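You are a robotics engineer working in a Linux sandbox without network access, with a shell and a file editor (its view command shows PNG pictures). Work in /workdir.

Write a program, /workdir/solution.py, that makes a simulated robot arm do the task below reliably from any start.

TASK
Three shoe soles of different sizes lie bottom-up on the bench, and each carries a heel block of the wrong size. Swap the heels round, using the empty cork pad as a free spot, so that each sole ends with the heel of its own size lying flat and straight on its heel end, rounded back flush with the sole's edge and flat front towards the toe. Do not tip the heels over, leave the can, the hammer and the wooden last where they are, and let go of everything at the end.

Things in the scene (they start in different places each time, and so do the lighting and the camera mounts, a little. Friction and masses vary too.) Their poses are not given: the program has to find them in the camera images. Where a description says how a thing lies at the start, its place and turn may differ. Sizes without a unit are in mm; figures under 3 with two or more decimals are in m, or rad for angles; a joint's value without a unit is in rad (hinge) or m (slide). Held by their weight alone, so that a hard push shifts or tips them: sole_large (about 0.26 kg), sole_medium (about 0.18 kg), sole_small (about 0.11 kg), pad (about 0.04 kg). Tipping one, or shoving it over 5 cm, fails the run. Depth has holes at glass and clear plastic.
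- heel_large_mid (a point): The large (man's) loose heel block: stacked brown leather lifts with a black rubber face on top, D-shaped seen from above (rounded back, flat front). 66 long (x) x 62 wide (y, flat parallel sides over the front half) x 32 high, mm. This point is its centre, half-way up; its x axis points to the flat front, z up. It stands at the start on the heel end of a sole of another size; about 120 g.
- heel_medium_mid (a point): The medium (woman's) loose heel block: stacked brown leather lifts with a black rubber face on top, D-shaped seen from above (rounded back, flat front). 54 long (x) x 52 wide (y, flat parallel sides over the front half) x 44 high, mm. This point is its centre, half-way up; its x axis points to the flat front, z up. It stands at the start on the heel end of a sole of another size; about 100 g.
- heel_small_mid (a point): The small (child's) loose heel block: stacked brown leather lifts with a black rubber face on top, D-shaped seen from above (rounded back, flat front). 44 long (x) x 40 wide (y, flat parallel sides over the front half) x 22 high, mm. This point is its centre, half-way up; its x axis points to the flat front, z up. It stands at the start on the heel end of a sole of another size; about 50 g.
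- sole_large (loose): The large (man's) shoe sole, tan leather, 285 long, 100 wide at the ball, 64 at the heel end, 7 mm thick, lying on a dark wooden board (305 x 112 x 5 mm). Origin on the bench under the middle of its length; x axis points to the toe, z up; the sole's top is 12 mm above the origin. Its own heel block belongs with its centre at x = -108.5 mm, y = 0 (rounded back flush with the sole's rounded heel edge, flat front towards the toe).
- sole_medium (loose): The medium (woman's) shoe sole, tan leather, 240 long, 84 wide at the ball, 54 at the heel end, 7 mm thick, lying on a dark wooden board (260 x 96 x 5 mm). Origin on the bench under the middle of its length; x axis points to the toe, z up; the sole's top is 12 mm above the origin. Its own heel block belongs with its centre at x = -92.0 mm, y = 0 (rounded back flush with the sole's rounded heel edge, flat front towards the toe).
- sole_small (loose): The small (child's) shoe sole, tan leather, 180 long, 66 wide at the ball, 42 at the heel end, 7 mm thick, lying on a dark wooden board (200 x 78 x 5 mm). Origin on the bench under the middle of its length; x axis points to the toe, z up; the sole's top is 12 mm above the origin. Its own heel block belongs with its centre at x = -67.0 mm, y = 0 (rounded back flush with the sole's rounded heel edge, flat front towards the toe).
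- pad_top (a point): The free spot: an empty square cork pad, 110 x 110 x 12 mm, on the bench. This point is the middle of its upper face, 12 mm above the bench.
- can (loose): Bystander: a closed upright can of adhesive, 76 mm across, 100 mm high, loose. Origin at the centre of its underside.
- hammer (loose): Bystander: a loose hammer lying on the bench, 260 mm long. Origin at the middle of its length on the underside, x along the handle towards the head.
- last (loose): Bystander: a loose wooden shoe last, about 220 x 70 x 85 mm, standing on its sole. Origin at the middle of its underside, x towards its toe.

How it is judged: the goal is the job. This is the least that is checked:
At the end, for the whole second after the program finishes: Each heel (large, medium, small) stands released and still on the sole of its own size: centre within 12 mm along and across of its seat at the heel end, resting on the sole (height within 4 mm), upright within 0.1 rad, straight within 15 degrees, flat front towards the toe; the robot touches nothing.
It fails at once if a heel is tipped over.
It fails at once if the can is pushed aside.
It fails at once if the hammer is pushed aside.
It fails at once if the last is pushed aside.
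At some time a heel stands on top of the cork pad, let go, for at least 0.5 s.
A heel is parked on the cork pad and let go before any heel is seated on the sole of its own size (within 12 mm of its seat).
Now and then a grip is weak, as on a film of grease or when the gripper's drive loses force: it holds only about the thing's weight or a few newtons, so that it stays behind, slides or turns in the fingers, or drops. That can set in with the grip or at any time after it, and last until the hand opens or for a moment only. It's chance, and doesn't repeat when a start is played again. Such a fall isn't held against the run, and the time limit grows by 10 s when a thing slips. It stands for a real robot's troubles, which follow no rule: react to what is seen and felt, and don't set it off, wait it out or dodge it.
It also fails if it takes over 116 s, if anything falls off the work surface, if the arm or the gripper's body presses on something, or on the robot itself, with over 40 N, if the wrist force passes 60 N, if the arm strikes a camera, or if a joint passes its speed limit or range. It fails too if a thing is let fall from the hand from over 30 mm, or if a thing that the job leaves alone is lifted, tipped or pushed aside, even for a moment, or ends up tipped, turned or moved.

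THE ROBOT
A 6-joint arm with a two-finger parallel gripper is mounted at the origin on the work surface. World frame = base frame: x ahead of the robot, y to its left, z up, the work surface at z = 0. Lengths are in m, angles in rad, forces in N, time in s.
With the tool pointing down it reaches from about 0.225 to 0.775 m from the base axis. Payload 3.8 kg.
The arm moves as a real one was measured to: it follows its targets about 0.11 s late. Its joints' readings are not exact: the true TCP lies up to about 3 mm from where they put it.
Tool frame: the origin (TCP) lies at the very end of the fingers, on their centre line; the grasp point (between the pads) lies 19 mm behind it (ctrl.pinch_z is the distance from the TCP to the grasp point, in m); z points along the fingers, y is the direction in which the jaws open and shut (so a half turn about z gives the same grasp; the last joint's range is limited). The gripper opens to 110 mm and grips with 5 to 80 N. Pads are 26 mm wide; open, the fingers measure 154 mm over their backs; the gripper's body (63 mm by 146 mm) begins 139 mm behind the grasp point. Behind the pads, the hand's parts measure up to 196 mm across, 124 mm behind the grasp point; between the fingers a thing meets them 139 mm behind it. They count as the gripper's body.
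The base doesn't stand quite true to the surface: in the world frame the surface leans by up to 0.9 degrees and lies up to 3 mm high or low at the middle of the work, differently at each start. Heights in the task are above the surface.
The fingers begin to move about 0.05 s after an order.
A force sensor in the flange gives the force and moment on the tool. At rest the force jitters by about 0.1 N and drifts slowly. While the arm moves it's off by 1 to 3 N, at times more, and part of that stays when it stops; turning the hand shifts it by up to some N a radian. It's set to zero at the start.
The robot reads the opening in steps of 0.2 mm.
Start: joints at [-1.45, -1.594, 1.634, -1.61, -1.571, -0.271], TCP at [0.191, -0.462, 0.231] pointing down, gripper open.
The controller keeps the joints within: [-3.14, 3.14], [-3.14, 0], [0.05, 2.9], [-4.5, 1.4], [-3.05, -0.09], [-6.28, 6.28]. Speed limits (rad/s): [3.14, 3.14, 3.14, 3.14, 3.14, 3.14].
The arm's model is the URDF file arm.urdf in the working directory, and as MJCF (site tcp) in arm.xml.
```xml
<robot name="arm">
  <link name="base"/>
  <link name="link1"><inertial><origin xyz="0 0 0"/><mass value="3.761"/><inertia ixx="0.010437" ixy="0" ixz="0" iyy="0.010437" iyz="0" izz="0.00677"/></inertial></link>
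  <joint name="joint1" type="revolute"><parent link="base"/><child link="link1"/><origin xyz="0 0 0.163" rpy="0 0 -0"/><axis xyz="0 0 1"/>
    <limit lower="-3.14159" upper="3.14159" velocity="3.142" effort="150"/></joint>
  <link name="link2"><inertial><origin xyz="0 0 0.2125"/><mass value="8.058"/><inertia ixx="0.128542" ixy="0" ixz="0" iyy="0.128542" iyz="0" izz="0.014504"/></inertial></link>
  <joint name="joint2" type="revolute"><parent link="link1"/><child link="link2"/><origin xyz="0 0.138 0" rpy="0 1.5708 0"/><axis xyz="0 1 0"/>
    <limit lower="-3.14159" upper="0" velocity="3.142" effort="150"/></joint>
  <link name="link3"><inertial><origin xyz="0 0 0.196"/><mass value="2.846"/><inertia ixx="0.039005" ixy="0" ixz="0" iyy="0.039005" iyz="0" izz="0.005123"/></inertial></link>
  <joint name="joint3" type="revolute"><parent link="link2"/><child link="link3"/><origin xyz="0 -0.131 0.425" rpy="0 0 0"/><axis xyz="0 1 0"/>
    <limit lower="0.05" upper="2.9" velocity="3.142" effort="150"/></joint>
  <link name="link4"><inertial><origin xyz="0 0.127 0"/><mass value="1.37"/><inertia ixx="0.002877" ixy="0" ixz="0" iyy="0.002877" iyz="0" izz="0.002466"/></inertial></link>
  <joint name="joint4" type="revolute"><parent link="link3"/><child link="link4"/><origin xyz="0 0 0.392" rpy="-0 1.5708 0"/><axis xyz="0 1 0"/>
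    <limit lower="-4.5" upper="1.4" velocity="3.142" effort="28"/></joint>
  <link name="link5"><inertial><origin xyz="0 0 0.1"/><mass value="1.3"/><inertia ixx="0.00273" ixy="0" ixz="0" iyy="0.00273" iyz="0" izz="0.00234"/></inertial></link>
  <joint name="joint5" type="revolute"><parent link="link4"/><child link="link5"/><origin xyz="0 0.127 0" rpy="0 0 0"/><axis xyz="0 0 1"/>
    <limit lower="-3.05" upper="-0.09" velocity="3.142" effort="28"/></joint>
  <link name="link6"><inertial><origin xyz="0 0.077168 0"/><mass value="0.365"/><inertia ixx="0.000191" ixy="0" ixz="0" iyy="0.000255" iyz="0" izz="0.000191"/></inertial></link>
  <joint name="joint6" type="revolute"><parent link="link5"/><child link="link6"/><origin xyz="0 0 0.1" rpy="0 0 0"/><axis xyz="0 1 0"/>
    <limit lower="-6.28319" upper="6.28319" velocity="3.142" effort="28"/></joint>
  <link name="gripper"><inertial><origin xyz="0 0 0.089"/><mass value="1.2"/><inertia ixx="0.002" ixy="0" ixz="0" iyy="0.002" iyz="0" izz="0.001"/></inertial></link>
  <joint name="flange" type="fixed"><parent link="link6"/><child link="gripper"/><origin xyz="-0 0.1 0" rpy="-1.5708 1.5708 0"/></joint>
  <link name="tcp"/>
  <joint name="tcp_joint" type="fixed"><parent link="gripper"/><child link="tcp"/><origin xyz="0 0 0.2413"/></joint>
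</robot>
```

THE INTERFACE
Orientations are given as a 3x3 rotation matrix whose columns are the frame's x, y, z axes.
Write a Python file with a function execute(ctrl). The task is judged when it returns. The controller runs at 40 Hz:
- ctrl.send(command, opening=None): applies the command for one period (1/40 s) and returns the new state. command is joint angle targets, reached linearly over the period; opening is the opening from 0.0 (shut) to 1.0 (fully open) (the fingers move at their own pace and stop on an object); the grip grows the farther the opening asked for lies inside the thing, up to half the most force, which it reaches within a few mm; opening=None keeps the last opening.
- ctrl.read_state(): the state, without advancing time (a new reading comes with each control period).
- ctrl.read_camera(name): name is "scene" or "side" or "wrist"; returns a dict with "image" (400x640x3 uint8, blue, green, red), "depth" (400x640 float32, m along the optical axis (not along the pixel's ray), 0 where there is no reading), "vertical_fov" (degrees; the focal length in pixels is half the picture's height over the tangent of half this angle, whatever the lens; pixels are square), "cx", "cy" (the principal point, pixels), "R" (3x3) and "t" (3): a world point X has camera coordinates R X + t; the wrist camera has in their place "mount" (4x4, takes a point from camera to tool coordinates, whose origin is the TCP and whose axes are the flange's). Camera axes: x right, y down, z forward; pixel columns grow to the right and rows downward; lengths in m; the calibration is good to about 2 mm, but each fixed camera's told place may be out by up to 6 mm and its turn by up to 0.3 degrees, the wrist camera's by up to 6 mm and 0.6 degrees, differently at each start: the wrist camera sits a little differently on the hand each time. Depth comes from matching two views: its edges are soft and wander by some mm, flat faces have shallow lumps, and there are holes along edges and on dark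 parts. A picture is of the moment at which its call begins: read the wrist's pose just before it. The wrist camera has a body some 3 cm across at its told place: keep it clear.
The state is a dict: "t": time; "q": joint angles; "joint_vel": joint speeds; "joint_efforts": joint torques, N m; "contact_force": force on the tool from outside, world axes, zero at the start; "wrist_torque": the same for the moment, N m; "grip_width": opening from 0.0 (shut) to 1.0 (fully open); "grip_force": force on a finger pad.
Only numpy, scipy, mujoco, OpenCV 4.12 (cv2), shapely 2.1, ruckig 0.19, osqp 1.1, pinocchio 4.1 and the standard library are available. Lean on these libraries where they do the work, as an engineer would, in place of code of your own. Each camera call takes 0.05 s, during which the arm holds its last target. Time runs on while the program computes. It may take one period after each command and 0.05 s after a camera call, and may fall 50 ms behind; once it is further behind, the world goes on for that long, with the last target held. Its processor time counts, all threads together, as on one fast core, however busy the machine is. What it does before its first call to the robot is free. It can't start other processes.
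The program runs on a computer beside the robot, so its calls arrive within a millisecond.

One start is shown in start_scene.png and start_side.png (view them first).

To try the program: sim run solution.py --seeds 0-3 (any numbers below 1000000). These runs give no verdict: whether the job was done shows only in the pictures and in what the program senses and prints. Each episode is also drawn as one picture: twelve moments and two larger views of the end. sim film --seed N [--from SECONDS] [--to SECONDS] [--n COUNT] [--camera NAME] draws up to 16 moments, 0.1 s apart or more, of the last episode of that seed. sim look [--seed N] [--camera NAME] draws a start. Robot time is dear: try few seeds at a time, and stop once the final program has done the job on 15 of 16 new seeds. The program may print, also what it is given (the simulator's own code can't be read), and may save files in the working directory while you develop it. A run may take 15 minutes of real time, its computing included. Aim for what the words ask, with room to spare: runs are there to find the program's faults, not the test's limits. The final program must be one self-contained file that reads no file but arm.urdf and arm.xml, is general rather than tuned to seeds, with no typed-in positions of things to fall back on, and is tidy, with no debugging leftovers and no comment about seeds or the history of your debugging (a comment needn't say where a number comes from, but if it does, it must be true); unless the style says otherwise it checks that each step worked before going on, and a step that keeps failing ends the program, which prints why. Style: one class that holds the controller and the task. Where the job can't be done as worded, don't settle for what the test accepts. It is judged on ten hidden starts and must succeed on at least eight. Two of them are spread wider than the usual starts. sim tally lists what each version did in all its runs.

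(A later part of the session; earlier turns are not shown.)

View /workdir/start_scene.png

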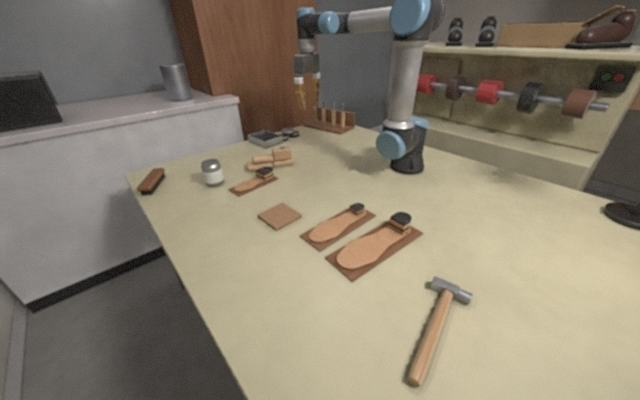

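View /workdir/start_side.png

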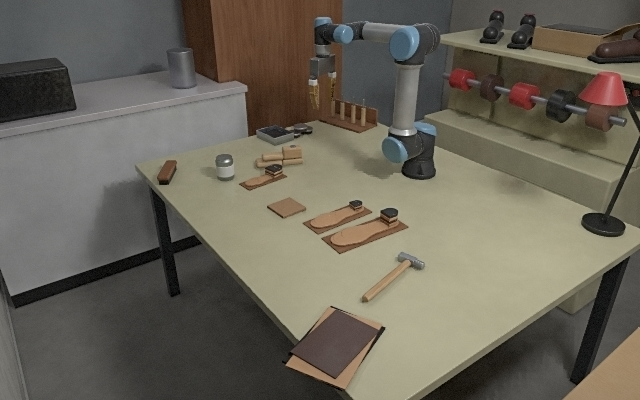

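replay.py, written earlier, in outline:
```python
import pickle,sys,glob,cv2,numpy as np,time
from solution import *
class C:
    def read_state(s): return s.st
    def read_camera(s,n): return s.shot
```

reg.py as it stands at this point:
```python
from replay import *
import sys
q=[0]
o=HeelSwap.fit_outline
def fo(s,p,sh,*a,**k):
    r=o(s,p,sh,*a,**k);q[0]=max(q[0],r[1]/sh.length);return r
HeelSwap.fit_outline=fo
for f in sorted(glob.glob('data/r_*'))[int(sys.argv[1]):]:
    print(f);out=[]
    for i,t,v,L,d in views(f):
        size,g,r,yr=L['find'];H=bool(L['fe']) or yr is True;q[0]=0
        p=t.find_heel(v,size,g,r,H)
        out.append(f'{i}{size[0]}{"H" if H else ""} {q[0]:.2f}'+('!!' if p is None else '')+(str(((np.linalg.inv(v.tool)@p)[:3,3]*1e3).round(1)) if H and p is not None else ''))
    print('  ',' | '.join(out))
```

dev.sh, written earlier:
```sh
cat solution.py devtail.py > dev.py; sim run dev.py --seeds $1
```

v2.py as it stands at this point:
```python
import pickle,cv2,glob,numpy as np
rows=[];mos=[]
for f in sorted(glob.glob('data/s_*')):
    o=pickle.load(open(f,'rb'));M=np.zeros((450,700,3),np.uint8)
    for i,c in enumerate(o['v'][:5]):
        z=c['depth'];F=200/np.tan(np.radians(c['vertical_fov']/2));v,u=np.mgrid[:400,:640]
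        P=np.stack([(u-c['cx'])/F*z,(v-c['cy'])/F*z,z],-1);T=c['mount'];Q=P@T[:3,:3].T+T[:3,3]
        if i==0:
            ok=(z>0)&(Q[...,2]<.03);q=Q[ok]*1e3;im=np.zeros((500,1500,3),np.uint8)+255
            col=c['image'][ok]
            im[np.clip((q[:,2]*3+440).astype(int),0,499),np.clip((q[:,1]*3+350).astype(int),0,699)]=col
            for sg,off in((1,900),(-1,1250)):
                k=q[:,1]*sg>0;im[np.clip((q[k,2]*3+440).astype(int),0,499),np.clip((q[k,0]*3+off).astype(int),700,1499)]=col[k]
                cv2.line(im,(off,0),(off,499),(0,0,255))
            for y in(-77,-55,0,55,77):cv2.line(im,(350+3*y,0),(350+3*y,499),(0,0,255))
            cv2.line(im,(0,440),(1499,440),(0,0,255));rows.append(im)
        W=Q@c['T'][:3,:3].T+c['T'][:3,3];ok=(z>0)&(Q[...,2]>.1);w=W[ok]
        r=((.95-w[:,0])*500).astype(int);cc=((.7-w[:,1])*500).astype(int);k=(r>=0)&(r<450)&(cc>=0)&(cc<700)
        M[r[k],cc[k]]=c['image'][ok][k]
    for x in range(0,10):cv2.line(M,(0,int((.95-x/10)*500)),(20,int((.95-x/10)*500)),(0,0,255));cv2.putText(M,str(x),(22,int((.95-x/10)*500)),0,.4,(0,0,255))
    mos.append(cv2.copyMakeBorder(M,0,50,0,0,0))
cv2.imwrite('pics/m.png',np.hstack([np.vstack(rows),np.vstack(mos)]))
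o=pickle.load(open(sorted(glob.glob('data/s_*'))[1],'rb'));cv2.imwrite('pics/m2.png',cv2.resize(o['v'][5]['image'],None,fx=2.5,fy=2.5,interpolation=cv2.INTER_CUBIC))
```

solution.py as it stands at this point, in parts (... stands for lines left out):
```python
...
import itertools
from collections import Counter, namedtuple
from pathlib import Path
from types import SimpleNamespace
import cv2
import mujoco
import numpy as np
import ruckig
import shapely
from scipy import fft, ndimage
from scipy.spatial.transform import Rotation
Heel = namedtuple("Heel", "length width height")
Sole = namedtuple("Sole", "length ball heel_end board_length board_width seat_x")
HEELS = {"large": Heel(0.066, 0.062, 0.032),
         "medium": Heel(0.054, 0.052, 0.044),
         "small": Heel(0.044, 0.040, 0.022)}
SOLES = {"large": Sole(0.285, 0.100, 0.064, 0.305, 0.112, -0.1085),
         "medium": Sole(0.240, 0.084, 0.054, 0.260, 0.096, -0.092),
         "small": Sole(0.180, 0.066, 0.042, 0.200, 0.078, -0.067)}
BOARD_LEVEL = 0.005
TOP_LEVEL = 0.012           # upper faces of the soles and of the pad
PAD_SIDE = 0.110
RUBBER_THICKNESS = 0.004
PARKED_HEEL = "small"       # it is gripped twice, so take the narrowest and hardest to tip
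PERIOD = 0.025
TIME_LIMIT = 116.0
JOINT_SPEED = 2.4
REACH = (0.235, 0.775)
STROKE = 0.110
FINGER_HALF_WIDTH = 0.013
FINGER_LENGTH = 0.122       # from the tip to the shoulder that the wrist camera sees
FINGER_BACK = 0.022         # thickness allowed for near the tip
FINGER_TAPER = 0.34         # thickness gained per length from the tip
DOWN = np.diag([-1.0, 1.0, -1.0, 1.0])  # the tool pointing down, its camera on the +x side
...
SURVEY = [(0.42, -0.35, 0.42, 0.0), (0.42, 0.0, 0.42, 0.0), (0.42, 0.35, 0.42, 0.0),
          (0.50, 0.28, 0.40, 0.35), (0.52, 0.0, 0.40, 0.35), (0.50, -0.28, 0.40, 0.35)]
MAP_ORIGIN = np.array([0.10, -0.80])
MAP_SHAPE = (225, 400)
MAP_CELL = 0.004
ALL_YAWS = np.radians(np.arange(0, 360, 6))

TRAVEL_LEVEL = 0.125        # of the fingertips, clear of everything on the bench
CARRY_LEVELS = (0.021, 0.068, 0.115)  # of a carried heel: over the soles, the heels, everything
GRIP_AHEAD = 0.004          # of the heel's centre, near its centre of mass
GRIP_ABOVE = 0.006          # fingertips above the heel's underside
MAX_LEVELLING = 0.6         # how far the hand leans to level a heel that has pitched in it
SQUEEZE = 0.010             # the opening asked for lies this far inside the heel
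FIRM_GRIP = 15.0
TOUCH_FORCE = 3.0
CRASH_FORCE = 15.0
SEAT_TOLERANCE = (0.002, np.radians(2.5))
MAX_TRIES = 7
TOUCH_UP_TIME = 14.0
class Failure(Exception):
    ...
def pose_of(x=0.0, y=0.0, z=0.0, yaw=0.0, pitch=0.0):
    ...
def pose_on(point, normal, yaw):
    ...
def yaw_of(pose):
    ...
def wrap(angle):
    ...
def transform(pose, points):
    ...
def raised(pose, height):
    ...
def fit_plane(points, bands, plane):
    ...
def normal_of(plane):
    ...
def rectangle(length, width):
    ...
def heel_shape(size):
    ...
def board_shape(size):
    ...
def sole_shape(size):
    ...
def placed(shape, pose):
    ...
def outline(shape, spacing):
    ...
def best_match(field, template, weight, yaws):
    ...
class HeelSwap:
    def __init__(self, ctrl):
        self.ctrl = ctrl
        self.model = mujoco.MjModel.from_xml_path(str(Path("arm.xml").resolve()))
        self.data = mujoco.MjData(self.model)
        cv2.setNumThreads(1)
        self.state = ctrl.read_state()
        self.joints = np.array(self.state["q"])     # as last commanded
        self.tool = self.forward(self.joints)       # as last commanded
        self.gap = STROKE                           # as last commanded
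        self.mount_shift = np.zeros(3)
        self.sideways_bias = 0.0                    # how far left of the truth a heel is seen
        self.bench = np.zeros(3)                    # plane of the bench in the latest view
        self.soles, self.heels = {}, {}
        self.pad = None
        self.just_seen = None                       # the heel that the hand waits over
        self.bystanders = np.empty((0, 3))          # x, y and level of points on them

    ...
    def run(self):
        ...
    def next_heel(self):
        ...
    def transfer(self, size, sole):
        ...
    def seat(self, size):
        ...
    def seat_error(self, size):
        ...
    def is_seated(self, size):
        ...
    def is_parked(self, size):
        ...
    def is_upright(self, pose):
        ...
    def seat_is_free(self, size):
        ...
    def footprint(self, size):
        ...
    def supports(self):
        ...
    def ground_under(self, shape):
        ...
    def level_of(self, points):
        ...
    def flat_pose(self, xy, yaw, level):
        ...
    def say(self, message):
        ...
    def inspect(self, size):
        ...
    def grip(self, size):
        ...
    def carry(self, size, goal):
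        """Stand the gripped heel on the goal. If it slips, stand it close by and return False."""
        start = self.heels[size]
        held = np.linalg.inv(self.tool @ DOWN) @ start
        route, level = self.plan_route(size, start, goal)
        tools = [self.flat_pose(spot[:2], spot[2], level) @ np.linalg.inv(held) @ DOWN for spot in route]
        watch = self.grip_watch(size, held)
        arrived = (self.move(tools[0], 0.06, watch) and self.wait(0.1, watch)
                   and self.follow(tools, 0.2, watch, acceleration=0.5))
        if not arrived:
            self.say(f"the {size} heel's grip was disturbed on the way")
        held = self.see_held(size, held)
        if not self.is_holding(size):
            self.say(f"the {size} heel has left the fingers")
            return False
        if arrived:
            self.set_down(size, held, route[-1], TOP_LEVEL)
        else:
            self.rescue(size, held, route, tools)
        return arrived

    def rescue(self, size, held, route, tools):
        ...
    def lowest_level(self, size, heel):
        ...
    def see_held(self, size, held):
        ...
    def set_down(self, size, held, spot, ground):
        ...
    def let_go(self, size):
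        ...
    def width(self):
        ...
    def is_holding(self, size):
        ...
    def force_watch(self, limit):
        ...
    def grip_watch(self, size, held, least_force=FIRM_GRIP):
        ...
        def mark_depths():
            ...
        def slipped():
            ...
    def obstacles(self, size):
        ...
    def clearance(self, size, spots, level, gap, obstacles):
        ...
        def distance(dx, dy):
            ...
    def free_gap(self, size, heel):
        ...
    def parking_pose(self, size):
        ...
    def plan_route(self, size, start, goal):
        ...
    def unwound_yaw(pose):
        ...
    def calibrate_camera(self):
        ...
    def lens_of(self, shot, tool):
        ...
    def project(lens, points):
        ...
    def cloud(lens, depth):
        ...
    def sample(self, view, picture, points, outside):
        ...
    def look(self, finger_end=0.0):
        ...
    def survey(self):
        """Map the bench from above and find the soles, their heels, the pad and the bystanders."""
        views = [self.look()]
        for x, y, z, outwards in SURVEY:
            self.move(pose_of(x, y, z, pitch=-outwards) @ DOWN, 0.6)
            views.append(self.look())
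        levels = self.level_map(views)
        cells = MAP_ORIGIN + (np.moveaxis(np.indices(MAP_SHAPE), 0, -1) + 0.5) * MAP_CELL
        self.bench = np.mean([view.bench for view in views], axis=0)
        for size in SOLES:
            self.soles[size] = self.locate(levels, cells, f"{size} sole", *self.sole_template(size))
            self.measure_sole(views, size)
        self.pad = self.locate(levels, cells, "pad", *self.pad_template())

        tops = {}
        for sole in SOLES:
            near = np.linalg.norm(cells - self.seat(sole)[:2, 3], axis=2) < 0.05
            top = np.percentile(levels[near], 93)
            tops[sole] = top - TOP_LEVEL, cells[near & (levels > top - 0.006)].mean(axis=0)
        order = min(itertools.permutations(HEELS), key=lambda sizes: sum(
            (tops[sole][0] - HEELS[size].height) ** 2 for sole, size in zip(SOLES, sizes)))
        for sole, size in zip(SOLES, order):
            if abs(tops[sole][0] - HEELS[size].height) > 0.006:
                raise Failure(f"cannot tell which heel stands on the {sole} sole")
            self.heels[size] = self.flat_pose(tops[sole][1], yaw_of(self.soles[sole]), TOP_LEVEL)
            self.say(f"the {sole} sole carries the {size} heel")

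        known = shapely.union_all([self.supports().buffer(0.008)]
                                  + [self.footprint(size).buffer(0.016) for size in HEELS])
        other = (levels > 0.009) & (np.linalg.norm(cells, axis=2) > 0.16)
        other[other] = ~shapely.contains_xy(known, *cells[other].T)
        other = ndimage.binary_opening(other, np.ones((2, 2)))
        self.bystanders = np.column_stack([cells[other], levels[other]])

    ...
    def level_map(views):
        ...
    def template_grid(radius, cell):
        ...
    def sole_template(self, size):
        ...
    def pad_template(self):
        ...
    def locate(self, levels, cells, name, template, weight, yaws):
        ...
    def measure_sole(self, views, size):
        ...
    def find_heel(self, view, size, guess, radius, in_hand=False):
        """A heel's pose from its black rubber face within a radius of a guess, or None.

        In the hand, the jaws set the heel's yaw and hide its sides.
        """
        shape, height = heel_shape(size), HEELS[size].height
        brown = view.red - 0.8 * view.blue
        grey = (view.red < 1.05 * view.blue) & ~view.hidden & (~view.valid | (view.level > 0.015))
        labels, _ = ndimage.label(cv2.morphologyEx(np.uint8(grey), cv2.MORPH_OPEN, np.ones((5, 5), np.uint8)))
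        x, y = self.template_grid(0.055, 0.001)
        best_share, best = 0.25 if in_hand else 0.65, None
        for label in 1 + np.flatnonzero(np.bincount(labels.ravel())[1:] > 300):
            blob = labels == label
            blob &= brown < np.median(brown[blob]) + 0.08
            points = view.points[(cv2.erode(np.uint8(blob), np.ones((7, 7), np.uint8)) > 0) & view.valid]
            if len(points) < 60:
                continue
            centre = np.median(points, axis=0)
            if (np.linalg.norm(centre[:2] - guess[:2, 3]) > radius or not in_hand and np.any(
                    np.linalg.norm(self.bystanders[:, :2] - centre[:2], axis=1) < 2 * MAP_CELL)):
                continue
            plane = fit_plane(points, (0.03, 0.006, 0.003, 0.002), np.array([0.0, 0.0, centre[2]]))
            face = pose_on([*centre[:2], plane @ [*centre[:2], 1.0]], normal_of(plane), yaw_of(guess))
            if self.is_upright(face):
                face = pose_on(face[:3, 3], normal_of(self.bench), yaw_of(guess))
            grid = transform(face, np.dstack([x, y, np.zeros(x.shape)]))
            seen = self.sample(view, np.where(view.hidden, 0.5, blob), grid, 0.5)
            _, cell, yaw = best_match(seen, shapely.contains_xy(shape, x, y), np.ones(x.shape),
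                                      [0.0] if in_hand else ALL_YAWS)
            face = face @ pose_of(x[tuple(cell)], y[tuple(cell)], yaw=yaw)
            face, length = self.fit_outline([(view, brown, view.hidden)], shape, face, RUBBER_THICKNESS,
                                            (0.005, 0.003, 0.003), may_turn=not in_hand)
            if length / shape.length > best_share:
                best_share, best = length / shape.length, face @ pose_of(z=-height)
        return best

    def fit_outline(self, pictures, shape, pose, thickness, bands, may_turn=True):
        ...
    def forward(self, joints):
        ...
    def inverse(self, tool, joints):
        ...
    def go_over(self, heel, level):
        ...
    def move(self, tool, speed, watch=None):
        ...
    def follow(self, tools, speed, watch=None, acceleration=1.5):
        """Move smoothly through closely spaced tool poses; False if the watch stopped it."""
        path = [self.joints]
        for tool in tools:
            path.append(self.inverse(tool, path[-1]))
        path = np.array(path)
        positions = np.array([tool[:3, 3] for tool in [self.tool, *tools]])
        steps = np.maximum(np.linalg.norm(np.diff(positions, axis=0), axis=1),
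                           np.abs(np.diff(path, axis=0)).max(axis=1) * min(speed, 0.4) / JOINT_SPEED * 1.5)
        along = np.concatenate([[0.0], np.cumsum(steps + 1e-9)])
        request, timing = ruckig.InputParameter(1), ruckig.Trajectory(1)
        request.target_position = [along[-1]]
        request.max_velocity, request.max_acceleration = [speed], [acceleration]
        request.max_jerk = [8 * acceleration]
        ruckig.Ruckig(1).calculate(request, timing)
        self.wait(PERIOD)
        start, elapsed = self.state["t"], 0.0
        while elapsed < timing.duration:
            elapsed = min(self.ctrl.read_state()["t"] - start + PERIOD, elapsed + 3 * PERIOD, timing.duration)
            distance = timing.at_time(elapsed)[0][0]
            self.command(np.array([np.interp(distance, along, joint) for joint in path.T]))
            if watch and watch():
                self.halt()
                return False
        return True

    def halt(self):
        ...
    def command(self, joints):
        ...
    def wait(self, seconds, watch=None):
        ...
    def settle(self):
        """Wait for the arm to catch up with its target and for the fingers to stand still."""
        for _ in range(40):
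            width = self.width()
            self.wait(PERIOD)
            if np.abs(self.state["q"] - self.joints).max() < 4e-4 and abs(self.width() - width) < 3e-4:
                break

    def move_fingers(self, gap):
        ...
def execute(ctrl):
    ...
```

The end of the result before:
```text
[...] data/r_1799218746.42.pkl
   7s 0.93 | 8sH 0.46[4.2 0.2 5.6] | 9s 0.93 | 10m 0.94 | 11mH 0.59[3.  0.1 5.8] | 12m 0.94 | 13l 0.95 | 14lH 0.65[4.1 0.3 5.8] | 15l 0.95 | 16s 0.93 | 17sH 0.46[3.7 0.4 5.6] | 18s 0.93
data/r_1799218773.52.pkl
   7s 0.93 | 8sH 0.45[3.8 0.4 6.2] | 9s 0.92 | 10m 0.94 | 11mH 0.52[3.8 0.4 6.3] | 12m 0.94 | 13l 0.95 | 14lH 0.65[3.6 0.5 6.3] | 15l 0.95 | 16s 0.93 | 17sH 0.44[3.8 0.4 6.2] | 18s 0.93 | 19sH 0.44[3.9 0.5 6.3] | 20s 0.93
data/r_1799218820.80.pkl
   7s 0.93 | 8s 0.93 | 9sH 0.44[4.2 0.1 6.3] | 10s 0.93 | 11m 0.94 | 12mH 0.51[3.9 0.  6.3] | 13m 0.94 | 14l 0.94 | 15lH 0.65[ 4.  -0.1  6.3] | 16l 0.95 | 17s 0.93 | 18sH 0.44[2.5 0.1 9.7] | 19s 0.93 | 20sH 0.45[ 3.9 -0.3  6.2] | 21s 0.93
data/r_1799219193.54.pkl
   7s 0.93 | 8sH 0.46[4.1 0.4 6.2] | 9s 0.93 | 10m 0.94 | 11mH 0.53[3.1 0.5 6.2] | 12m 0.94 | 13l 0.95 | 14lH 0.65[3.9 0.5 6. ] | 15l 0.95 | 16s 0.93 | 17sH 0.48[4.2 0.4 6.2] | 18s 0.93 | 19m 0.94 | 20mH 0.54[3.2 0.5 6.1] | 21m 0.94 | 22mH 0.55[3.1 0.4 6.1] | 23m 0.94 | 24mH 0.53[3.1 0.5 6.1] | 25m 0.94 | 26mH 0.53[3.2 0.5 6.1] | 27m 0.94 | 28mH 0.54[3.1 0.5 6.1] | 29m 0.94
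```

```bash
cd /workdir; sed -i 's/0.25 if in_hand else 0.65/0.25 if in_hand else 0.75/' solution.py; python - <<'E'
from replay import *
for i,t,v,L,d in views('data/r_1799218683.56.pkl'):
    if i==23:
        s,g,r,_=L['find'];p=t.find_heel(v,s,g,r);print(p[:3,3],t.project(v.lens,p[:3,3]));cv2.imwrite('pics/m2.png',L['shot']['image'])
E
sh dev.sh 1; sh dev.sh 10-13
```

View /workdir/pics/m2.png

```text
[0.42714637 0.15456194 0.01447755] [548.07972742 198.1655026 ]
seed 1: ran (54.68 s, 0.75 s of it while the program computed)
  peaks (forces smoothed over 0.04 s; joint_speed as a share of its limit): {'wrist_N': 6.99, 'joint_speed': 0.48}
  printed:
       7.9 s  the large sole carries the medium heel
       7.9 s  the medium sole carries the small heel
       7.9 s  the small sole carries the large heel
       7.9 s  moving the small heel to the pad
      12.7 s     [route 0.24 lvl 0.021 room 188 82 82 F 40 w 37.4]
      15.1 s     [small lvl 20.4 tilt 0.0 q 0.49 hand [3.8 0.3 6.3] 0.0]
      16.3 s     [down lvl 12.0 bias 0.0 Fz 1.4]
      18.8 s  moving the medium heel to its sole
      23.5 s     [route 0.41 lvl 0.021 room 175 125 167 F 40 w 49.9]
      26.7 s     [medium lvl 21.0 tilt 0.0 q 0.60 hand [2.6 0.3 6.3] 0.0]
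      27.9 s     [down lvl 11.7 bias 0.8 Fz 3.9]
      30.5 s  the medium heel is +0.3 mm along, +0.4 mm across and -0.0 degrees from its seat
      30.5 s  moving the large heel to its sole
      34.2 s     [route 0.32 lvl 0.021 room 181 149 165 F 40 w 59.7]
      37.0 s     [large lvl 21.7 tilt 0.0 q 0.66 hand [3.5 0.3 6.1] 0.0]
      38.3 s     [down lvl 11.7 bias 1.0 Fz 2.6]
      40.8 s  the large heel is -0.0 mm along, +0.1 mm across and +0.1 degrees from its seat
      40.8 s  moving the small heel to its sole
      45.1 s     [route 0.66 lvl 0.021 room 80 28 188 F 40 w 37.4]
      49.6 s     [small lvl 19.8 tilt 0.0 q 0.49 hand [3.7 0.2 6.4] 0.0]
      50.9 s     [down lvl 12.1 bias 1.1 Fz 2.2]
      53.3 s  the small heel is -0.0 mm along, -0.1 mm across and +0.3 degrees from its seat
      53.3 s  all three heels are seated
    data/r_1799219699.57.pkl shift [-2.6 -4.2  3.2]
seed 1 drawn, picture: /workdir/pics/film_13_1.png
1 run
seed 10: ran (53.78 s, 0.72 s of it while the program computed)
  peaks (forces smoothed over 0.04 s; joint_speed as a share of its limit): {'wrist_N': 6.67, 'joint_speed': 0.44}
  printed:
       7.9 s  the large sole carries the medium heel
       7.9 s  the medium sole carries the small heel
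       7.9 s  the small sole carries the large heel
       7.9 s  moving the small heel to the pad
      12.3 s     [route 0.29 lvl 0.021 room 154 71 71 F 40 w 37.7]
      14.9 s     [small lvl 21.5 tilt 0.0 q 0.46 hand [4.2 0.5 6.1] 0.0]
      16.2 s     [down lvl 11.9 bias 0.0 Fz 0.5]
      18.7 s  moving the medium heel to its sole
      22.9 s     [route 0.25 lvl 0.021 room 146 146 220 F 40 w 49.9]
      25.4 s     [medium lvl 20.7 tilt 0.0 q 0.54 hand [3.2 0.5 6.1] 0.0]
      26.7 s     [down lvl 11.7 bias 1.2 Fz 2.5]
      29.2 s  the medium heel is +0.3 mm along, +0.4 mm across and +0.1 degrees from its seat
      29.2 s  moving the large heel to its sole
      33.2 s     [route 0.22 lvl 0.021 room 59 59 150 F 40 w 59.7]
      35.5 s     [large lvl 22.5 tilt 0.0 q 0.65 hand [4.  0.5 6. ] 0.0]
      36.8 s     [down lvl 11.7 bias 1.4 Fz 3.6]
      39.3 s  the large heel is +0.1 mm along, +0.1 mm across and -0.0 degrees from its seat
      39.3 s  moving the small heel to its sole
      43.3 s     [route 0.85 lvl 0.021 room 69 26 67 F 40 w 37.7]
      48.7 s     [small lvl 18.1 tilt 0.0 q 0.46 hand [4.2 0.4 6.1] 0.0]
      50.0 s     [down lvl 11.9 bias 1.5 Fz 1.1]
      52.4 s  the small heel is -0.1 mm along, +0.2 mm across and -0.1 degrees from its seat
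      52.4 s  all three heels are seated
    data/r_1799219912.22.pkl shift [-3.3 -3.9 -1.1]
seed 11: ran (52.52 s, 0.57 s of it while the program computed)
  peaks (forces smoothed over 0.04 s; joint_speed as a share of its limit): {'wrist_N': 8.18, 'joint_speed': 0.44}
  printed:
       7.9 s  the large sole carries the medium heel
       7.9 s  the medium sole carries the small heel
       7.9 s  the small sole carries the large heel
       7.9 s  moving the small heel to the pad
      12.1 s     [route 0.77 lvl 0.021 room 113 27 116 F 40 w 37.7]
      17.2 s     [small lvl 14.2 tilt 0.0 q 0.45 hand [ 4.  -0.4  5.6] 0.0]
      18.1 s     [down lvl 11.6 bias 0.0 Fz 1.3]
      20.6 s  moving the medium heel to its sole
      24.3 s     [route 0.44 lvl 0.021 room 103 79 105 F 40 w 49.9]
      27.6 s     [medium lvl 25.1 tilt 0.0 q 0.60 hand [ 2.8 -0.2  5.6] 0.0]
      29.0 s     [down lvl 11.7 bias -0.6 Fz 5.5]
      31.5 s  the medium heel is +0.1 mm along, -0.2 mm across and -0.0 degrees from its seat
      31.5 s  moving the large heel to its sole
      35.4 s     [route 0.18 lvl 0.021 room 227 113 113 F 40 w 59.7]
      37.5 s     [large lvl 20.0 tilt 0.0 q 0.65 hand [ 3.8 -0.2  5.5] 0.0]
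      38.8 s     [down lvl 11.5 bias -0.7 Fz 3.5]
      41.3 s  the large heel is +0.1 mm along, -0.2 mm across and -0.0 degrees from its seat
      41.3 s  moving the small heel to its sole
      44.7 s     [route 0.30 lvl 0.021 room 106 45 93 F 40 w 37.7]
      47.4 s     [small lvl 24.0 tilt 0.0 q 0.45 hand [ 3.9 -0.3  5.6] 0.0]
      48.7 s     [down lvl 11.7 bias -0.8 Fz 1.7]
      51.2 s  the small heel is +0.1 mm along, +0.1 mm across and +0.2 degrees from its seat
      51.2 s  all three heels are seated
    data/r_1799219929.50.pkl shift [-5.1  1.9 -0.7]
seed 12: ran (52.46 s, 0.51 s of it while the program computed)
  peaks (forces smoothed over 0.04 s; joint_speed as a share of its limit): {'wrist_N': 8.69, 'joint_speed': 0.44}
  printed:
       7.9 s  the large sole carries the medium heel
       7.9 s  the medium sole carries the small heel
       7.9 s  the small sole carries the large heel
       7.9 s  moving the small heel to the pad
      12.0 s     [route 0.33 lvl 0.021 room 220 158 211 F 40 w 37.7]
      14.8 s     [small lvl 19.9 tilt 0.0 q 0.46 hand [ 4.1 -0.1  6. ] 0.0]
      16.1 s     [down lvl 11.8 bias 0.0 Fz 0.9]
      18.6 s  moving the medium heel to its sole
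      22.5 s     [route 0.35 lvl 0.021 room 114 114 212 F 40 w 49.9]
      25.4 s     [medium lvl 19.7 tilt 0.0 q 0.60 hand [3.4 0.  5.9] 0.0]
      26.7 s     [down lvl 11.7 bias 0.7 Fz 5.3]
      29.2 s  the medium heel is +0.1 mm along, +0.2 mm across and +0.0 degrees from its seat
      29.2 s  moving the large heel to its sole
      33.3 s     [route 0.20 lvl 0.021 room 12 12 194 F 40 w 59.7]
      35.4 s     [large lvl 20.4 tilt 0.0 q 0.64 hand [4.2 0.1 6. ] 0.0]
      36.7 s     [down lvl 11.8 bias 0.8 Fz 2.7]
      39.2 s  the large heel is -0.2 mm along, +0.2 mm across and -0.1 degrees from its seat
      39.2 s  moving the small heel to its sole
      42.9 s     [route 0.70 lvl 0.021 room 203 7 7 F 40 w 37.7]
      47.5 s     [small lvl 22.8 tilt 0.0 q 0.48 hand [3.9 0.1 5.9] 0.0]
      48.8 s     [down lvl 11.8 bias 0.9 Fz 1.5]
      51.1 s  the small heel is +0.1 mm along, +0.1 mm across and -0.5 degrees from its seat
      51.1 s  all three heels are seated
    data/r_1799219908.87.pkl shift [ 1.3 -0.9  6.2]
seed 13: ran (53.14 s, 0.69 s of it while the program computed)
  peaks (forces smoothed over 0.04 s; joint_speed as a share of its limit): {'wrist_N': 7.49, 'joint_speed': 0.44}
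  printed:
       7.9 s  the large sole carries the medium heel
       7.9 s  the medium sole carries the small heel
       7.9 s  the small sole carries the large heel
       7.9 s  moving the small heel to the pad
      12.2 s     [route 0.53 lvl 0.021 room 93 30 99 F 40 w 37.7]
      15.6 s  the small heel's grip was disturbed on the way
      15.7 s     [not found]
      15.7 s  cannot make out the small heel in the fingers
      16.8 s     [not found]
      16.8 s  cannot make out the small heel in the fingers
      18.2 s  felt no firm touch while setting the heel down
      18.2 s     [down lvl 9.6 bias 0.0 Fz 2.3]
      20.7 s  moving the medium heel to its sole
      25.1 s     [route 0.27 lvl 0.021 room 130 86 89 F 40 w 50.1]
      27.7 s     [medium lvl 19.9 tilt 0.0 q 0.54 hand [4.7 0.  6.3] -0.0]
      28.9 s     [down lvl 12.0 bias 0.0 Fz 2.9]
      31.5 s  the medium heel is +0.3 mm along, -0.1 mm across and -0.4 degrees from its seat
      31.5 s  moving the large heel to its sole
      35.0 s     [route 0.38 lvl 0.021 room 95 31 123 F 40 w 59.5]
      38.1 s     [large lvl 22.4 tilt 0.0 q 0.64 hand [ 4.7 -0.1  6.3] -0.0]
      39.4 s     [down lvl 12.0 bias -0.1 Fz 3.6]
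      41.8 s  the large heel is +0.1 mm along, -0.2 mm across and +0.3 degrees from its seat
      41.8 s  moving the small heel to its sole
      46.0 s     [route 0.18 lvl 0.021 room 145 106 106 F 40 w 36.8]
      48.0 s     [not found]
      48.0 s  cannot make out the small heel in the fingers
      49.3 s     [down lvl 12.0 bias -0.2 Fz 4.0]
      51.8 s  the small heel is +0.1 mm along, -0.0 mm across and +0.3 degrees from its seat
      51.8 s  all three heels are seated
    data/r_1799219916.52.pkl shift [-0.3  3.   4.5]
seed 10 drawn, picture: /workdir/pics/film_17_10.png
seed 11 drawn, picture: /workdir/pics/film_17_11.png
seed 12 drawn, picture: /workdir/pics/film_17_12.png
seed 13 drawn, picture: /workdir/pics/film_17_13.png
4 run
```

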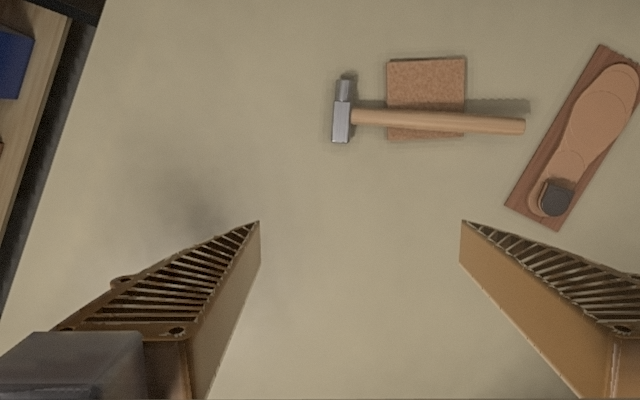

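```bash
cd /workdir; python - <<'E'
from replay import *
d=pickle.load(open('data/r_1799219908.87.pkl','rb'))
k=cv2.applyColorMap(np.uint8(np.clip((d['levels']+.005)/.05,0,1)*255),cv2.COLORMAP_TURBO)
c=((d['by'][:,:2]-MAP_ORIGIN)/MAP_CELL).astype(int);k[c[:,0],c[:,1]]=k[c[:,0],c[:,1]]//2+127
k=cv2.resize(k[::-1,::-1],(1280,720),interpolation=cv2.INTER_NEAREST)
a=np.hstack([d['looks'][i]['shot']['image'] for i in (13,17)])
d=pickle.load(open('data/r_1799219916.52.pkl','rb'))
def dep(L):
    z=L['shot']['depth'];o=cv2.applyColorMap(np.uint8(np.clip((z-.19)/.09,0,1)*255),cv2.COLORMAP_TURBO);o[z==0]=0;return np.hstack([L['shot']['image'],o])
cv2.imwrite('pics/m2.png',np.vstack([k,a]+[dep(d['looks'][i]) for i in (8,18)]))
l=d['log'];print(l[(l[:,0]>14.8)&(l[:,0]<17)][::3,:6].round(2))
E
```

View /workdir/pics/m2.png

```text
[[14.82  3.39 -1.79  0.83 37.66 40.  ]
 [14.89  1.63 -2.95 -1.19 37.66 40.  ]
 [14.97  3.24 -4.43 -0.79 37.66 40.  ]
 [15.09 -2.37 -6.08  0.64 37.66 40.  ]
 [15.17  2.56 -3.65  0.9  37.66 40.  ]
 [15.24  2.82 -2.58  1.09 37.66 40.  ]
 [15.37  1.14 -3.07  0.32 37.24 29.73]
 [15.44  2.75 -2.88  0.1  38.28 14.96]
 [15.52  6.05 -2.42 -0.05 38.49 14.5 ]
 [15.59  2.44 -4.02 -1.08 38.49 14.48]
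 [15.67  2.49 -3.96 -0.63 38.49 14.48]
 [15.84  2.64 -3.54 -0.77 38.49 14.48]
 [15.92  2.48 -3.55 -0.65 38.49 14.48]
 [16.04  1.72 -4.56 -0.21 38.49 14.48]
 [16.12  2.07 -3.98  1.   38.49 14.48]
 [16.19  2.31 -3.33 -0.79 38.49 14.48]
 [16.32  1.3  -3.54 -0.54 38.49 14.48]
 [16.39  2.81 -3.12  0.2  38.49 14.48]
 [16.52  3.61 -3.41 -1.06 38.49 14.48]
 [16.59  3.76 -3.41 -0.23 38.49 14.48]
 [16.67  4.09 -3.12  0.8  38.49 14.48]
 [16.74  3.54 -3.49 -0.12 38.49 14.48]
 [16.87  3.06 -3.01 -0.13 38.49 14.48]
 [16.94  3.4  -3.15  0.19 38.49 14.48]]
```

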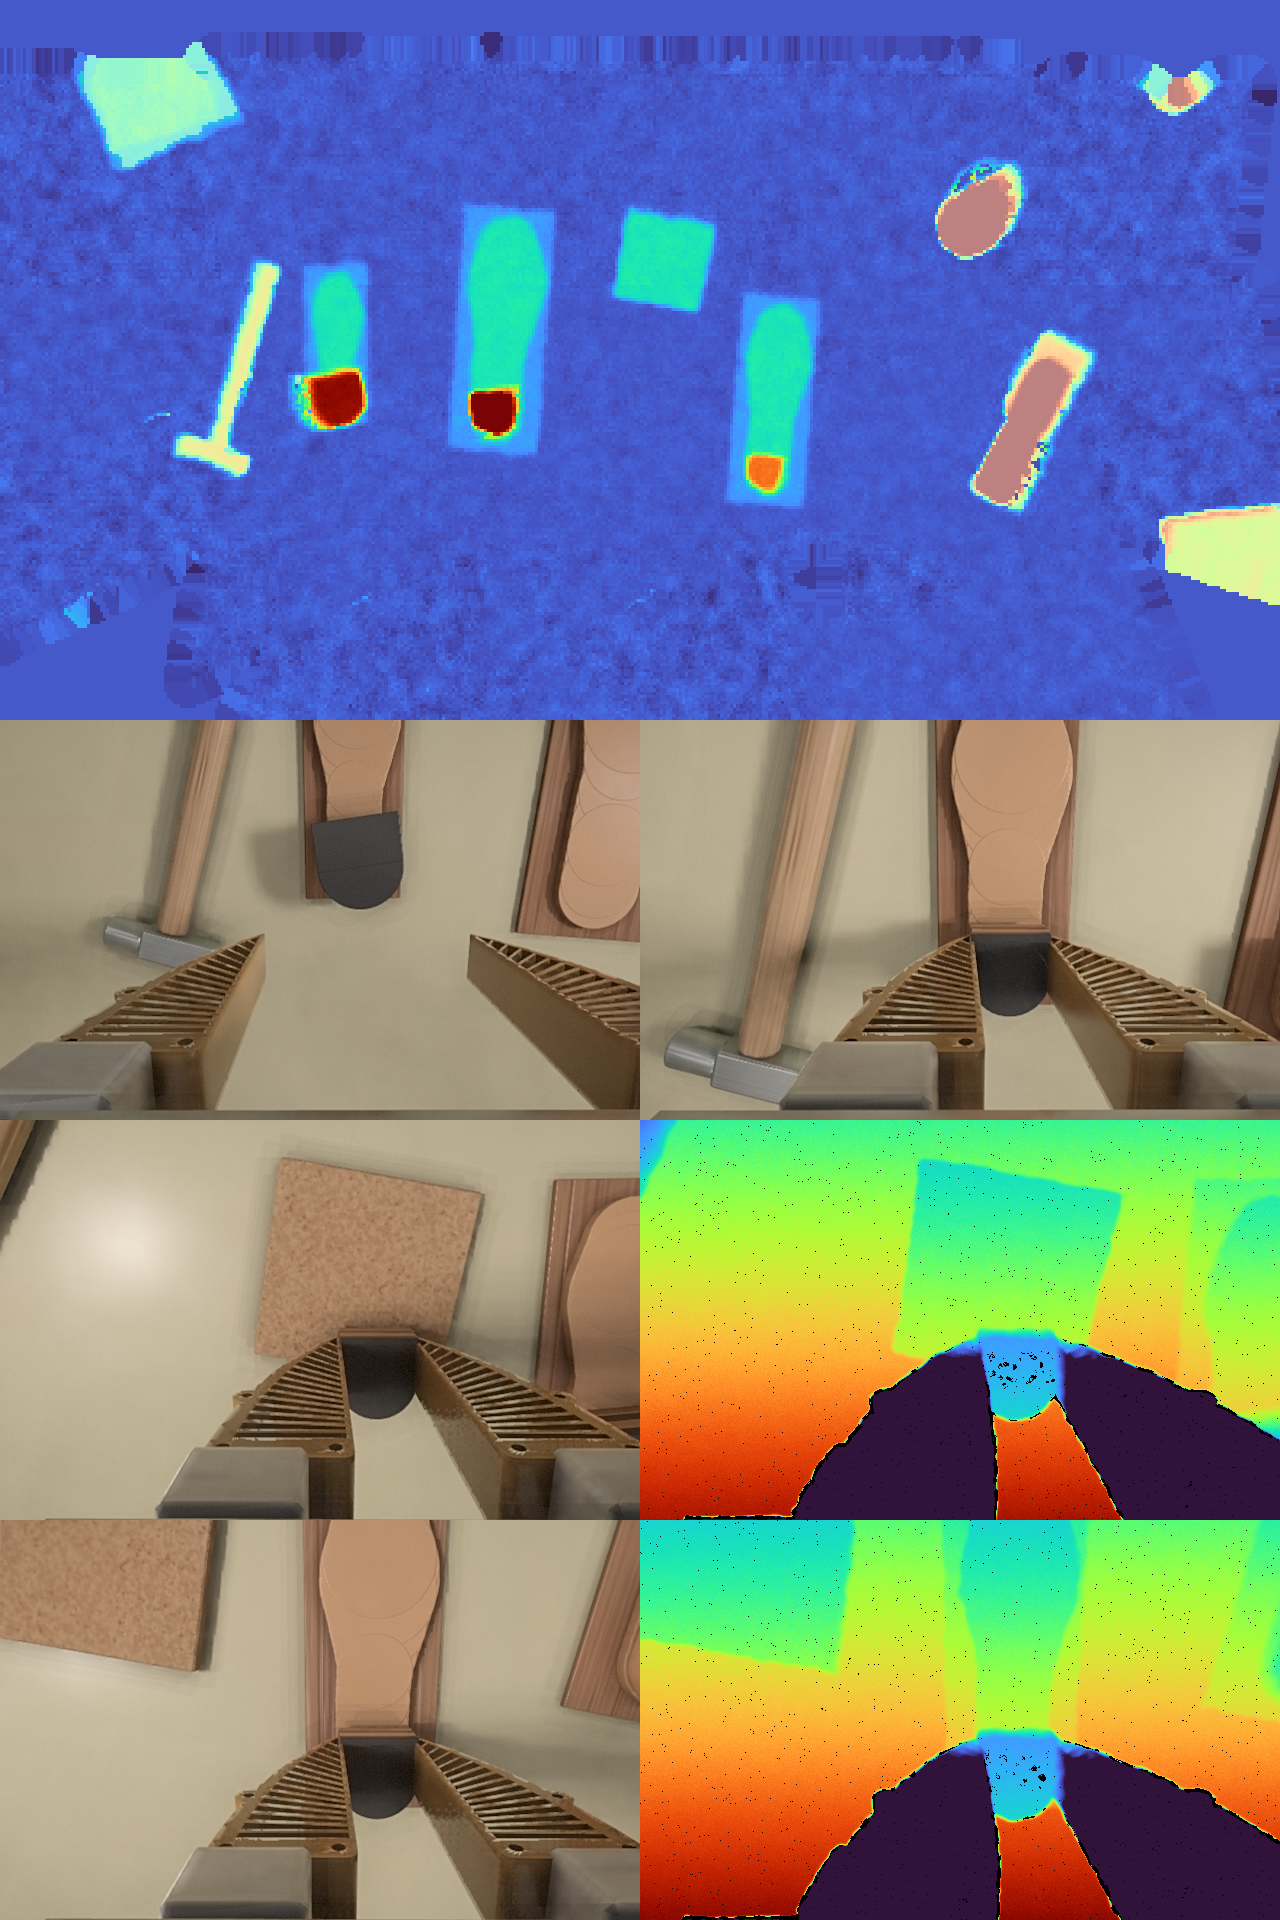

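```bash
cd /workdir; python - <<'E'
from replay import *
import sys
for i,t,v,L,d in views('data/r_1799219916.52.pkl'):
    if i in(8,18):
        b=v.red-.8*v.blue;np.set_printoptions(linewidth=200,precision=2,suppress=True)
        print(b[195:310:5,380]);print((v.red/v.blue)[195:310:5,380]);print(v.red[195:310:5,380]);print(b[250,335:425:5])
# bench plane: pooled survey plane vs local close looks
for f in sorted(glob.glob('data/r_*'))[-5:]:
    V=[(v,L) for i,t,v,L,d in views(f,False)]
    P=np.vstack([v.points[::8,::8][(v.valid&(np.abs(v.level)<.002))[::8,::8]] for v,L in V[:7]])
    pl=fit_plane(P,(1,),np.zeros(3))
    N=np.array([[*v.lens.pose[:2,3],v.bench@[*v.lens.pose[:2,3],1]] for v,L in V[:7]]);p2=np.linalg.lstsq(np.c_[N[:,:2],np.ones(7)],N[:,2],rcond=None)[0]
    for p in (pl,p2): print([round(float((v.bench-p)@[*v.tool[:2,3],1])*1e3,1) for v,L in V[7:]])
E
```

```text
[0.3  0.27 0.25 0.28 0.25 0.07 0.05 0.05 0.06 0.06 0.05 0.05 0.05 0.04 0.04 0.04 0.04 0.04 0.04 0.04 0.05 0.16 0.2 ]
[1.36 1.37 1.38 1.53 1.35 1.02 0.99 1.02 1.1  1.1  1.11 1.13 1.05 1.01 0.97 0.96 0.92 0.91 0.91 0.9  0.92 0.97 1.02]
[0.73 0.66 0.6  0.6  0.62 0.33 0.28 0.25 0.22 0.2  0.19 0.19 0.2  0.22 0.24 0.26 0.3  0.32 0.34 0.37 0.38 0.92 0.94]
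[0.24 0.3  0.16 0.06 0.06 0.05 0.05 0.05 0.05 0.05 0.05 0.05 0.06 0.06 0.06 0.07 0.1  0.17]
[0.35 0.33 0.3  0.31 0.27 0.07 0.05 0.05 0.06 0.06 0.05 0.05 0.05 0.05 0.04 0.04 0.04 0.04 0.04 0.04 0.05 0.16 0.19]
[1.33 1.33 1.4  1.47 1.29 0.96 0.94 0.98 1.04 1.08 1.06 1.03 1.04 1.01 0.98 0.96 0.92 0.91 0.89 0.89 0.92 0.96 1.01]
[0.87 0.82 0.7  0.69 0.73 0.4  0.33 0.29 0.25 0.22 0.22 0.23 0.22 0.23 0.23 0.25 0.3  0.32 0.35 0.38 0.38 0.94 0.94]
[0.25 0.28 0.25 0.07 0.06 0.06 0.05 0.06 0.05 0.05 0.05 0.06 0.06 0.07 0.07 0.08 0.13 0.21]
[-1.7, -1.2, -1.0, -1.7, -1.9, -1.7, -1.0, -1.9, -1.7, -1.0, -1.2, -1.0]
[-1.4, -1.4, -1.0, -1.2, -1.8, -1.4, -1.4, -1.6, -1.1, -1.0, -1.8, -1.4]
[-0.8, 0.2, 0.1, -1.0, -0.7, -0.8, -0.8, -0.9, -1.0, 0.1, -0.7, -0.8]
[-0.8, -0.0, -0.1, -0.7, -0.8, -0.8, -0.3, -0.6, -0.7, -0.1, -0.2, -0.3]
[-0.8, -0.7, -0.7, -1.1, -0.8, -0.8, -0.3, -1.2, -1.1, -0.7, -0.3, -0.3]
[-0.8, -0.6, -0.5, -1.1, -0.9, -0.9, -0.5, -1.2, -1.1, -0.5, -0.6, -0.5]
[-0.9, 0.2, 0.2, 0.4, -1.2, -1.1, -0.9, -0.2, -1.4, -1.2, 0.4, -0.4, -0.2]
[-0.6, -0.4, -0.2, -0.3, -0.7, -0.5, -0.6, -0.8, -0.7, -0.8, -0.3, -0.8, -0.9]
[-1.1, 2.6, 2.2, 1.0, -0.8, -1.1, 0.6, 1.3, 1.0, 2.3, 0.9, 0.6]
[0.2, 1.5, 1.0, 0.4, 0.5, 0.2, 0.8, 0.7, 0.4, 1.0, 1.2, 0.8]
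```

```bash
cd /workdir; python - <<'E'
s=open('solution.py').read()
def rep(a,b):
    global s
    assert s.count(a)==1,(s.count(a),a); s=s.replace(a,b)
rep("grey = (view.red < 1.05 * view.blue) & ~view.hidden & (~view.valid | (view.level > 0.015))",
"""grey = (view.red < 1.05 * view.blue) | (brown < 0.12)
        grey &= ~view.hidden & (~view.valid | (view.level > 0.015))""")
rep("buffer(0.016) for","buffer(0.028) for")
rep("        self.bench = np.mean([view.bench for view in views], axis=0)\n",
"""        # A slight tilt of the camera does not disturb the bench's height right under it.
        feet = np.array([[*view.lens.pose[:2, 3], 1.0] for view in views])
        heights = [view.bench @ foot for view, foot in zip(views, feet)]
        self.bench = self.whole_bench = np.linalg.lstsq(feet, heights, rcond=None)[0]
""")
rep("        self.soles, self.heels = {}, {}\n","        self.whole_bench = np.zeros(3)              # and over the whole survey\n        self.soles, self.heels = {}, {}\n")
rep("        route, level = self.plan_route(size, start, goal)\n","        self.bench = self.whole_bench\n        route, level = self.plan_route(size, start, goal)\n")
rep("(0.021, 0.068","(0.022, 0.068")
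rep('''        self.wait(PERIOD)
        start, elapsed = self.state["t"], 0.0
        while elapsed < timing.duration:
            elapsed = min(self.ctrl.read_state()["t"] - start + PERIOD, elapsed + 3 * PERIOD, timing.duration)
            distance = timing.at_time(elapsed)[0][0]
''','''        for elapsed in np.arange(PERIOD, timing.duration + PERIOD, PERIOD):
            distance = timing.at_time(min(elapsed, timing.duration))[0][0]
''')
open('solution.py','w').write(s)
E
OMP_NUM_THREADS=1 python reg.py -5
cat > inject.py.txt <<'E'
# fault injection for testing the recovery: loosen the jaws part-way through a carry, hiding it from the force reading
PLAN=eval(PLAN_SRC)
_send=Rec.send
def send(s,q,o=None):
    j=getattr(s,'inj',None)
    if j:
        t=s.log[-1][0];t0,dur,w=j
        if o*.11>w+.002 : s.inj=None
        elif t0<t<t0+dur:
            st=dict(_send(s,q,w/.11));st['grip_force']=40.;return st
    return _send(s,q,o)
Rec.send=send
_plan=Dev.plan_route
def plan(s,size,a,b):
    s.n=getattr(s,'n',-1)+1
    if s.n in PLAN:
        d,dur,off=PLAN[s.n];s.ctrl.inj=(s.state['t']+d,dur,HEELS[size].width+off);s.say(f'   INJECT {PLAN[s.n]}')
    return _plan(s,size,a,b)
Dev.plan_route=plan
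VERBOSE=True
E
cat > inj.sh <<'E'
(cat solution.py devtail.py; echo "PLAN_SRC='$2'"; cat inject.py.txt) > devi.py; sim run devi.py --seeds $1
E
sh inj.sh 14 '{0:(1.4,9,.001),2:(1.3,.15,.001),4:(1.3,9,-.0003),6:(1.5,9,-.0002)}'
```

```text
data/r_1799219699.57.pkl
   7s 0.93 | 8sH 0.49[3.8 0.3 6.3] | 9s 0.93 | 10m 0.94 | 11mH 0.60[2.6 0.3 6.3] | 12m 0.94 | 13l 0.95 | 14lH 0.66[3.5 0.3 6.1] | 15l 0.95 | 16s 0.93 | 17sH 0.49[3.7 0.2 6.4] | 18s 0.93
data/r_1799219908.87.pkl
   7s 0.93 | 8sH 0.46[ 4.1 -0.   6. ] | 9s 0.93 | 10m 0.94 | 11mH 0.60[3.4 0.  5.9] | 12m 0.94 | 13l 0.95 | 14lH 0.64[4.2 0.1 6. ] | 15l 0.95 | 16s 0.93 | 17sH 0.48[3.9 0.1 5.9] | 18s 0.93
data/r_1799219912.22.pkl
   7s 0.93 | 8sH 0.46[4.2 0.5 6.1] | 9s 0.93 | 10m 0.94 | 11mH 0.53[3.1 0.5 6.1] | 12m 0.94 | 13l 0.95 | 14lH 0.65[4.  0.5 6. ] | 15l 0.95 | 16s 0.93 | 17sH 0.48[4.2 0.4 6.1] | 18s 0.93
data/r_1799219916.52.pkl
   7s 0.92 | 8sH 0.45[ 4.8 -0.2  6.3] | 9sH 0.45[ 4.8 -0.2  6.3] | 10s 0.93 | 11m 0.94 | 12mH 0.54[4.7 0.  6.3] | 13m 0.94 | 14l 0.95 | 15lH 0.64[ 4.7 -0.1  6.3] | 16l 0.95 | 17s 0.93 | 18sH 0.44[ 4.7 -0.3  6.2] | 19s 0.93
data/r_1799219929.50.pkl
   7s 0.93 | 8sH 0.45[ 4.  -0.4  5.6] | 9s 0.93 | 10m 0.94 | 11mH 0.60[ 2.8 -0.3  5.6] | 12m 0.94 | 13l 0.95 | 14lH 0.65[ 3.8 -0.2  5.5] | 15l 0.95 | 16s 0.93 | 17sH 0.45[ 3.9 -0.3  5.6] | 18s 0.93
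seed 14: ran (34.78 s, 0.63 s of it while the program computed)
  peaks (forces smoothed over 0.04 s; joint_speed as a share of its limit): {'wrist_N': 4.69, 'joint_speed': 0.44}
  printed:
       7.8 s  the large sole carries the medium heel
       7.8 s  the medium sole carries the small heel
       7.8 s  the small sole carries the large heel
       7.8 s  moving the small heel to the pad
      10.0 s     [small lvl 11.9 tilt 0.0 q 0.93 hand [-42.5   0.4 113.5] -7.4]
      12.3 s     INJECT (1.4, 9, 0.001)
      12.3 s     [route 0.23 lvl 0.022 room 247 83 83 F 40 w 37.7]
      14.2 s  the small heel's grip was disturbed on the way
      14.3 s     [small lvl -0.1 tilt 0.0 q 0.34 hand [ -5.6 -22.8  28.5] -0.0]
      15.1 s  felt no firm touch while setting the heel down
      15.1 s     [down lvl -2.6 bias 0.0 Fz 0.2]
      17.5 s     [small lvl -0.1 tilt 0.0 q 0.86 hand [-51.7 -23.1 125. ] 13.1]
      18.3 s     [small lvl -0.1 tilt 0.0 q 0.89 hand [-43.    0.7 125.1] 0.2]
      18.3 s  moving the small heel to the pad
      20.7 s     [route 0.12 lvl 0.022 room 178 83 83 F 40 w 37.7]
      21.4 s  the small heel's grip was disturbed on the way
      21.5 s     [small lvl 20.4 tilt 0.0 q 0.45 hand [3.9 0.4 7.9] 0.0]
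      22.6 s     [down lvl 2.5 bias 0.0 Fz 2.4]
      25.0 s     [small lvl -0.0 tilt 0.0 q 0.88 hand [-43.8   1.4 125.1] 0.2]
      25.0 s  moving the small heel to the pad
      27.4 s     INJECT (1.3, 0.15, 0.001)
      27.4 s     [route 0.12 lvl 0.022 room 177 83 83 F 21 w 37.9]
      28.9 s  the small heel's grip was disturbed on the way
      29.1 s     [not found]
      29.1 s  cannot make out the small heel in the fingers
      29.1 s  the small heel has left the fingers
      31.4 s     [not found]
      32.5 s     [not found]
      33.4 s     [not found]
      33.4 s  stopped: cannot see the small heel standing with its rubber face up
    data/r_1799220062.37.pkl shift [-2.9  1.1  3.1]
seed 14 drawn, picture: /workdir/pics/film_18_14.png
1 run
```

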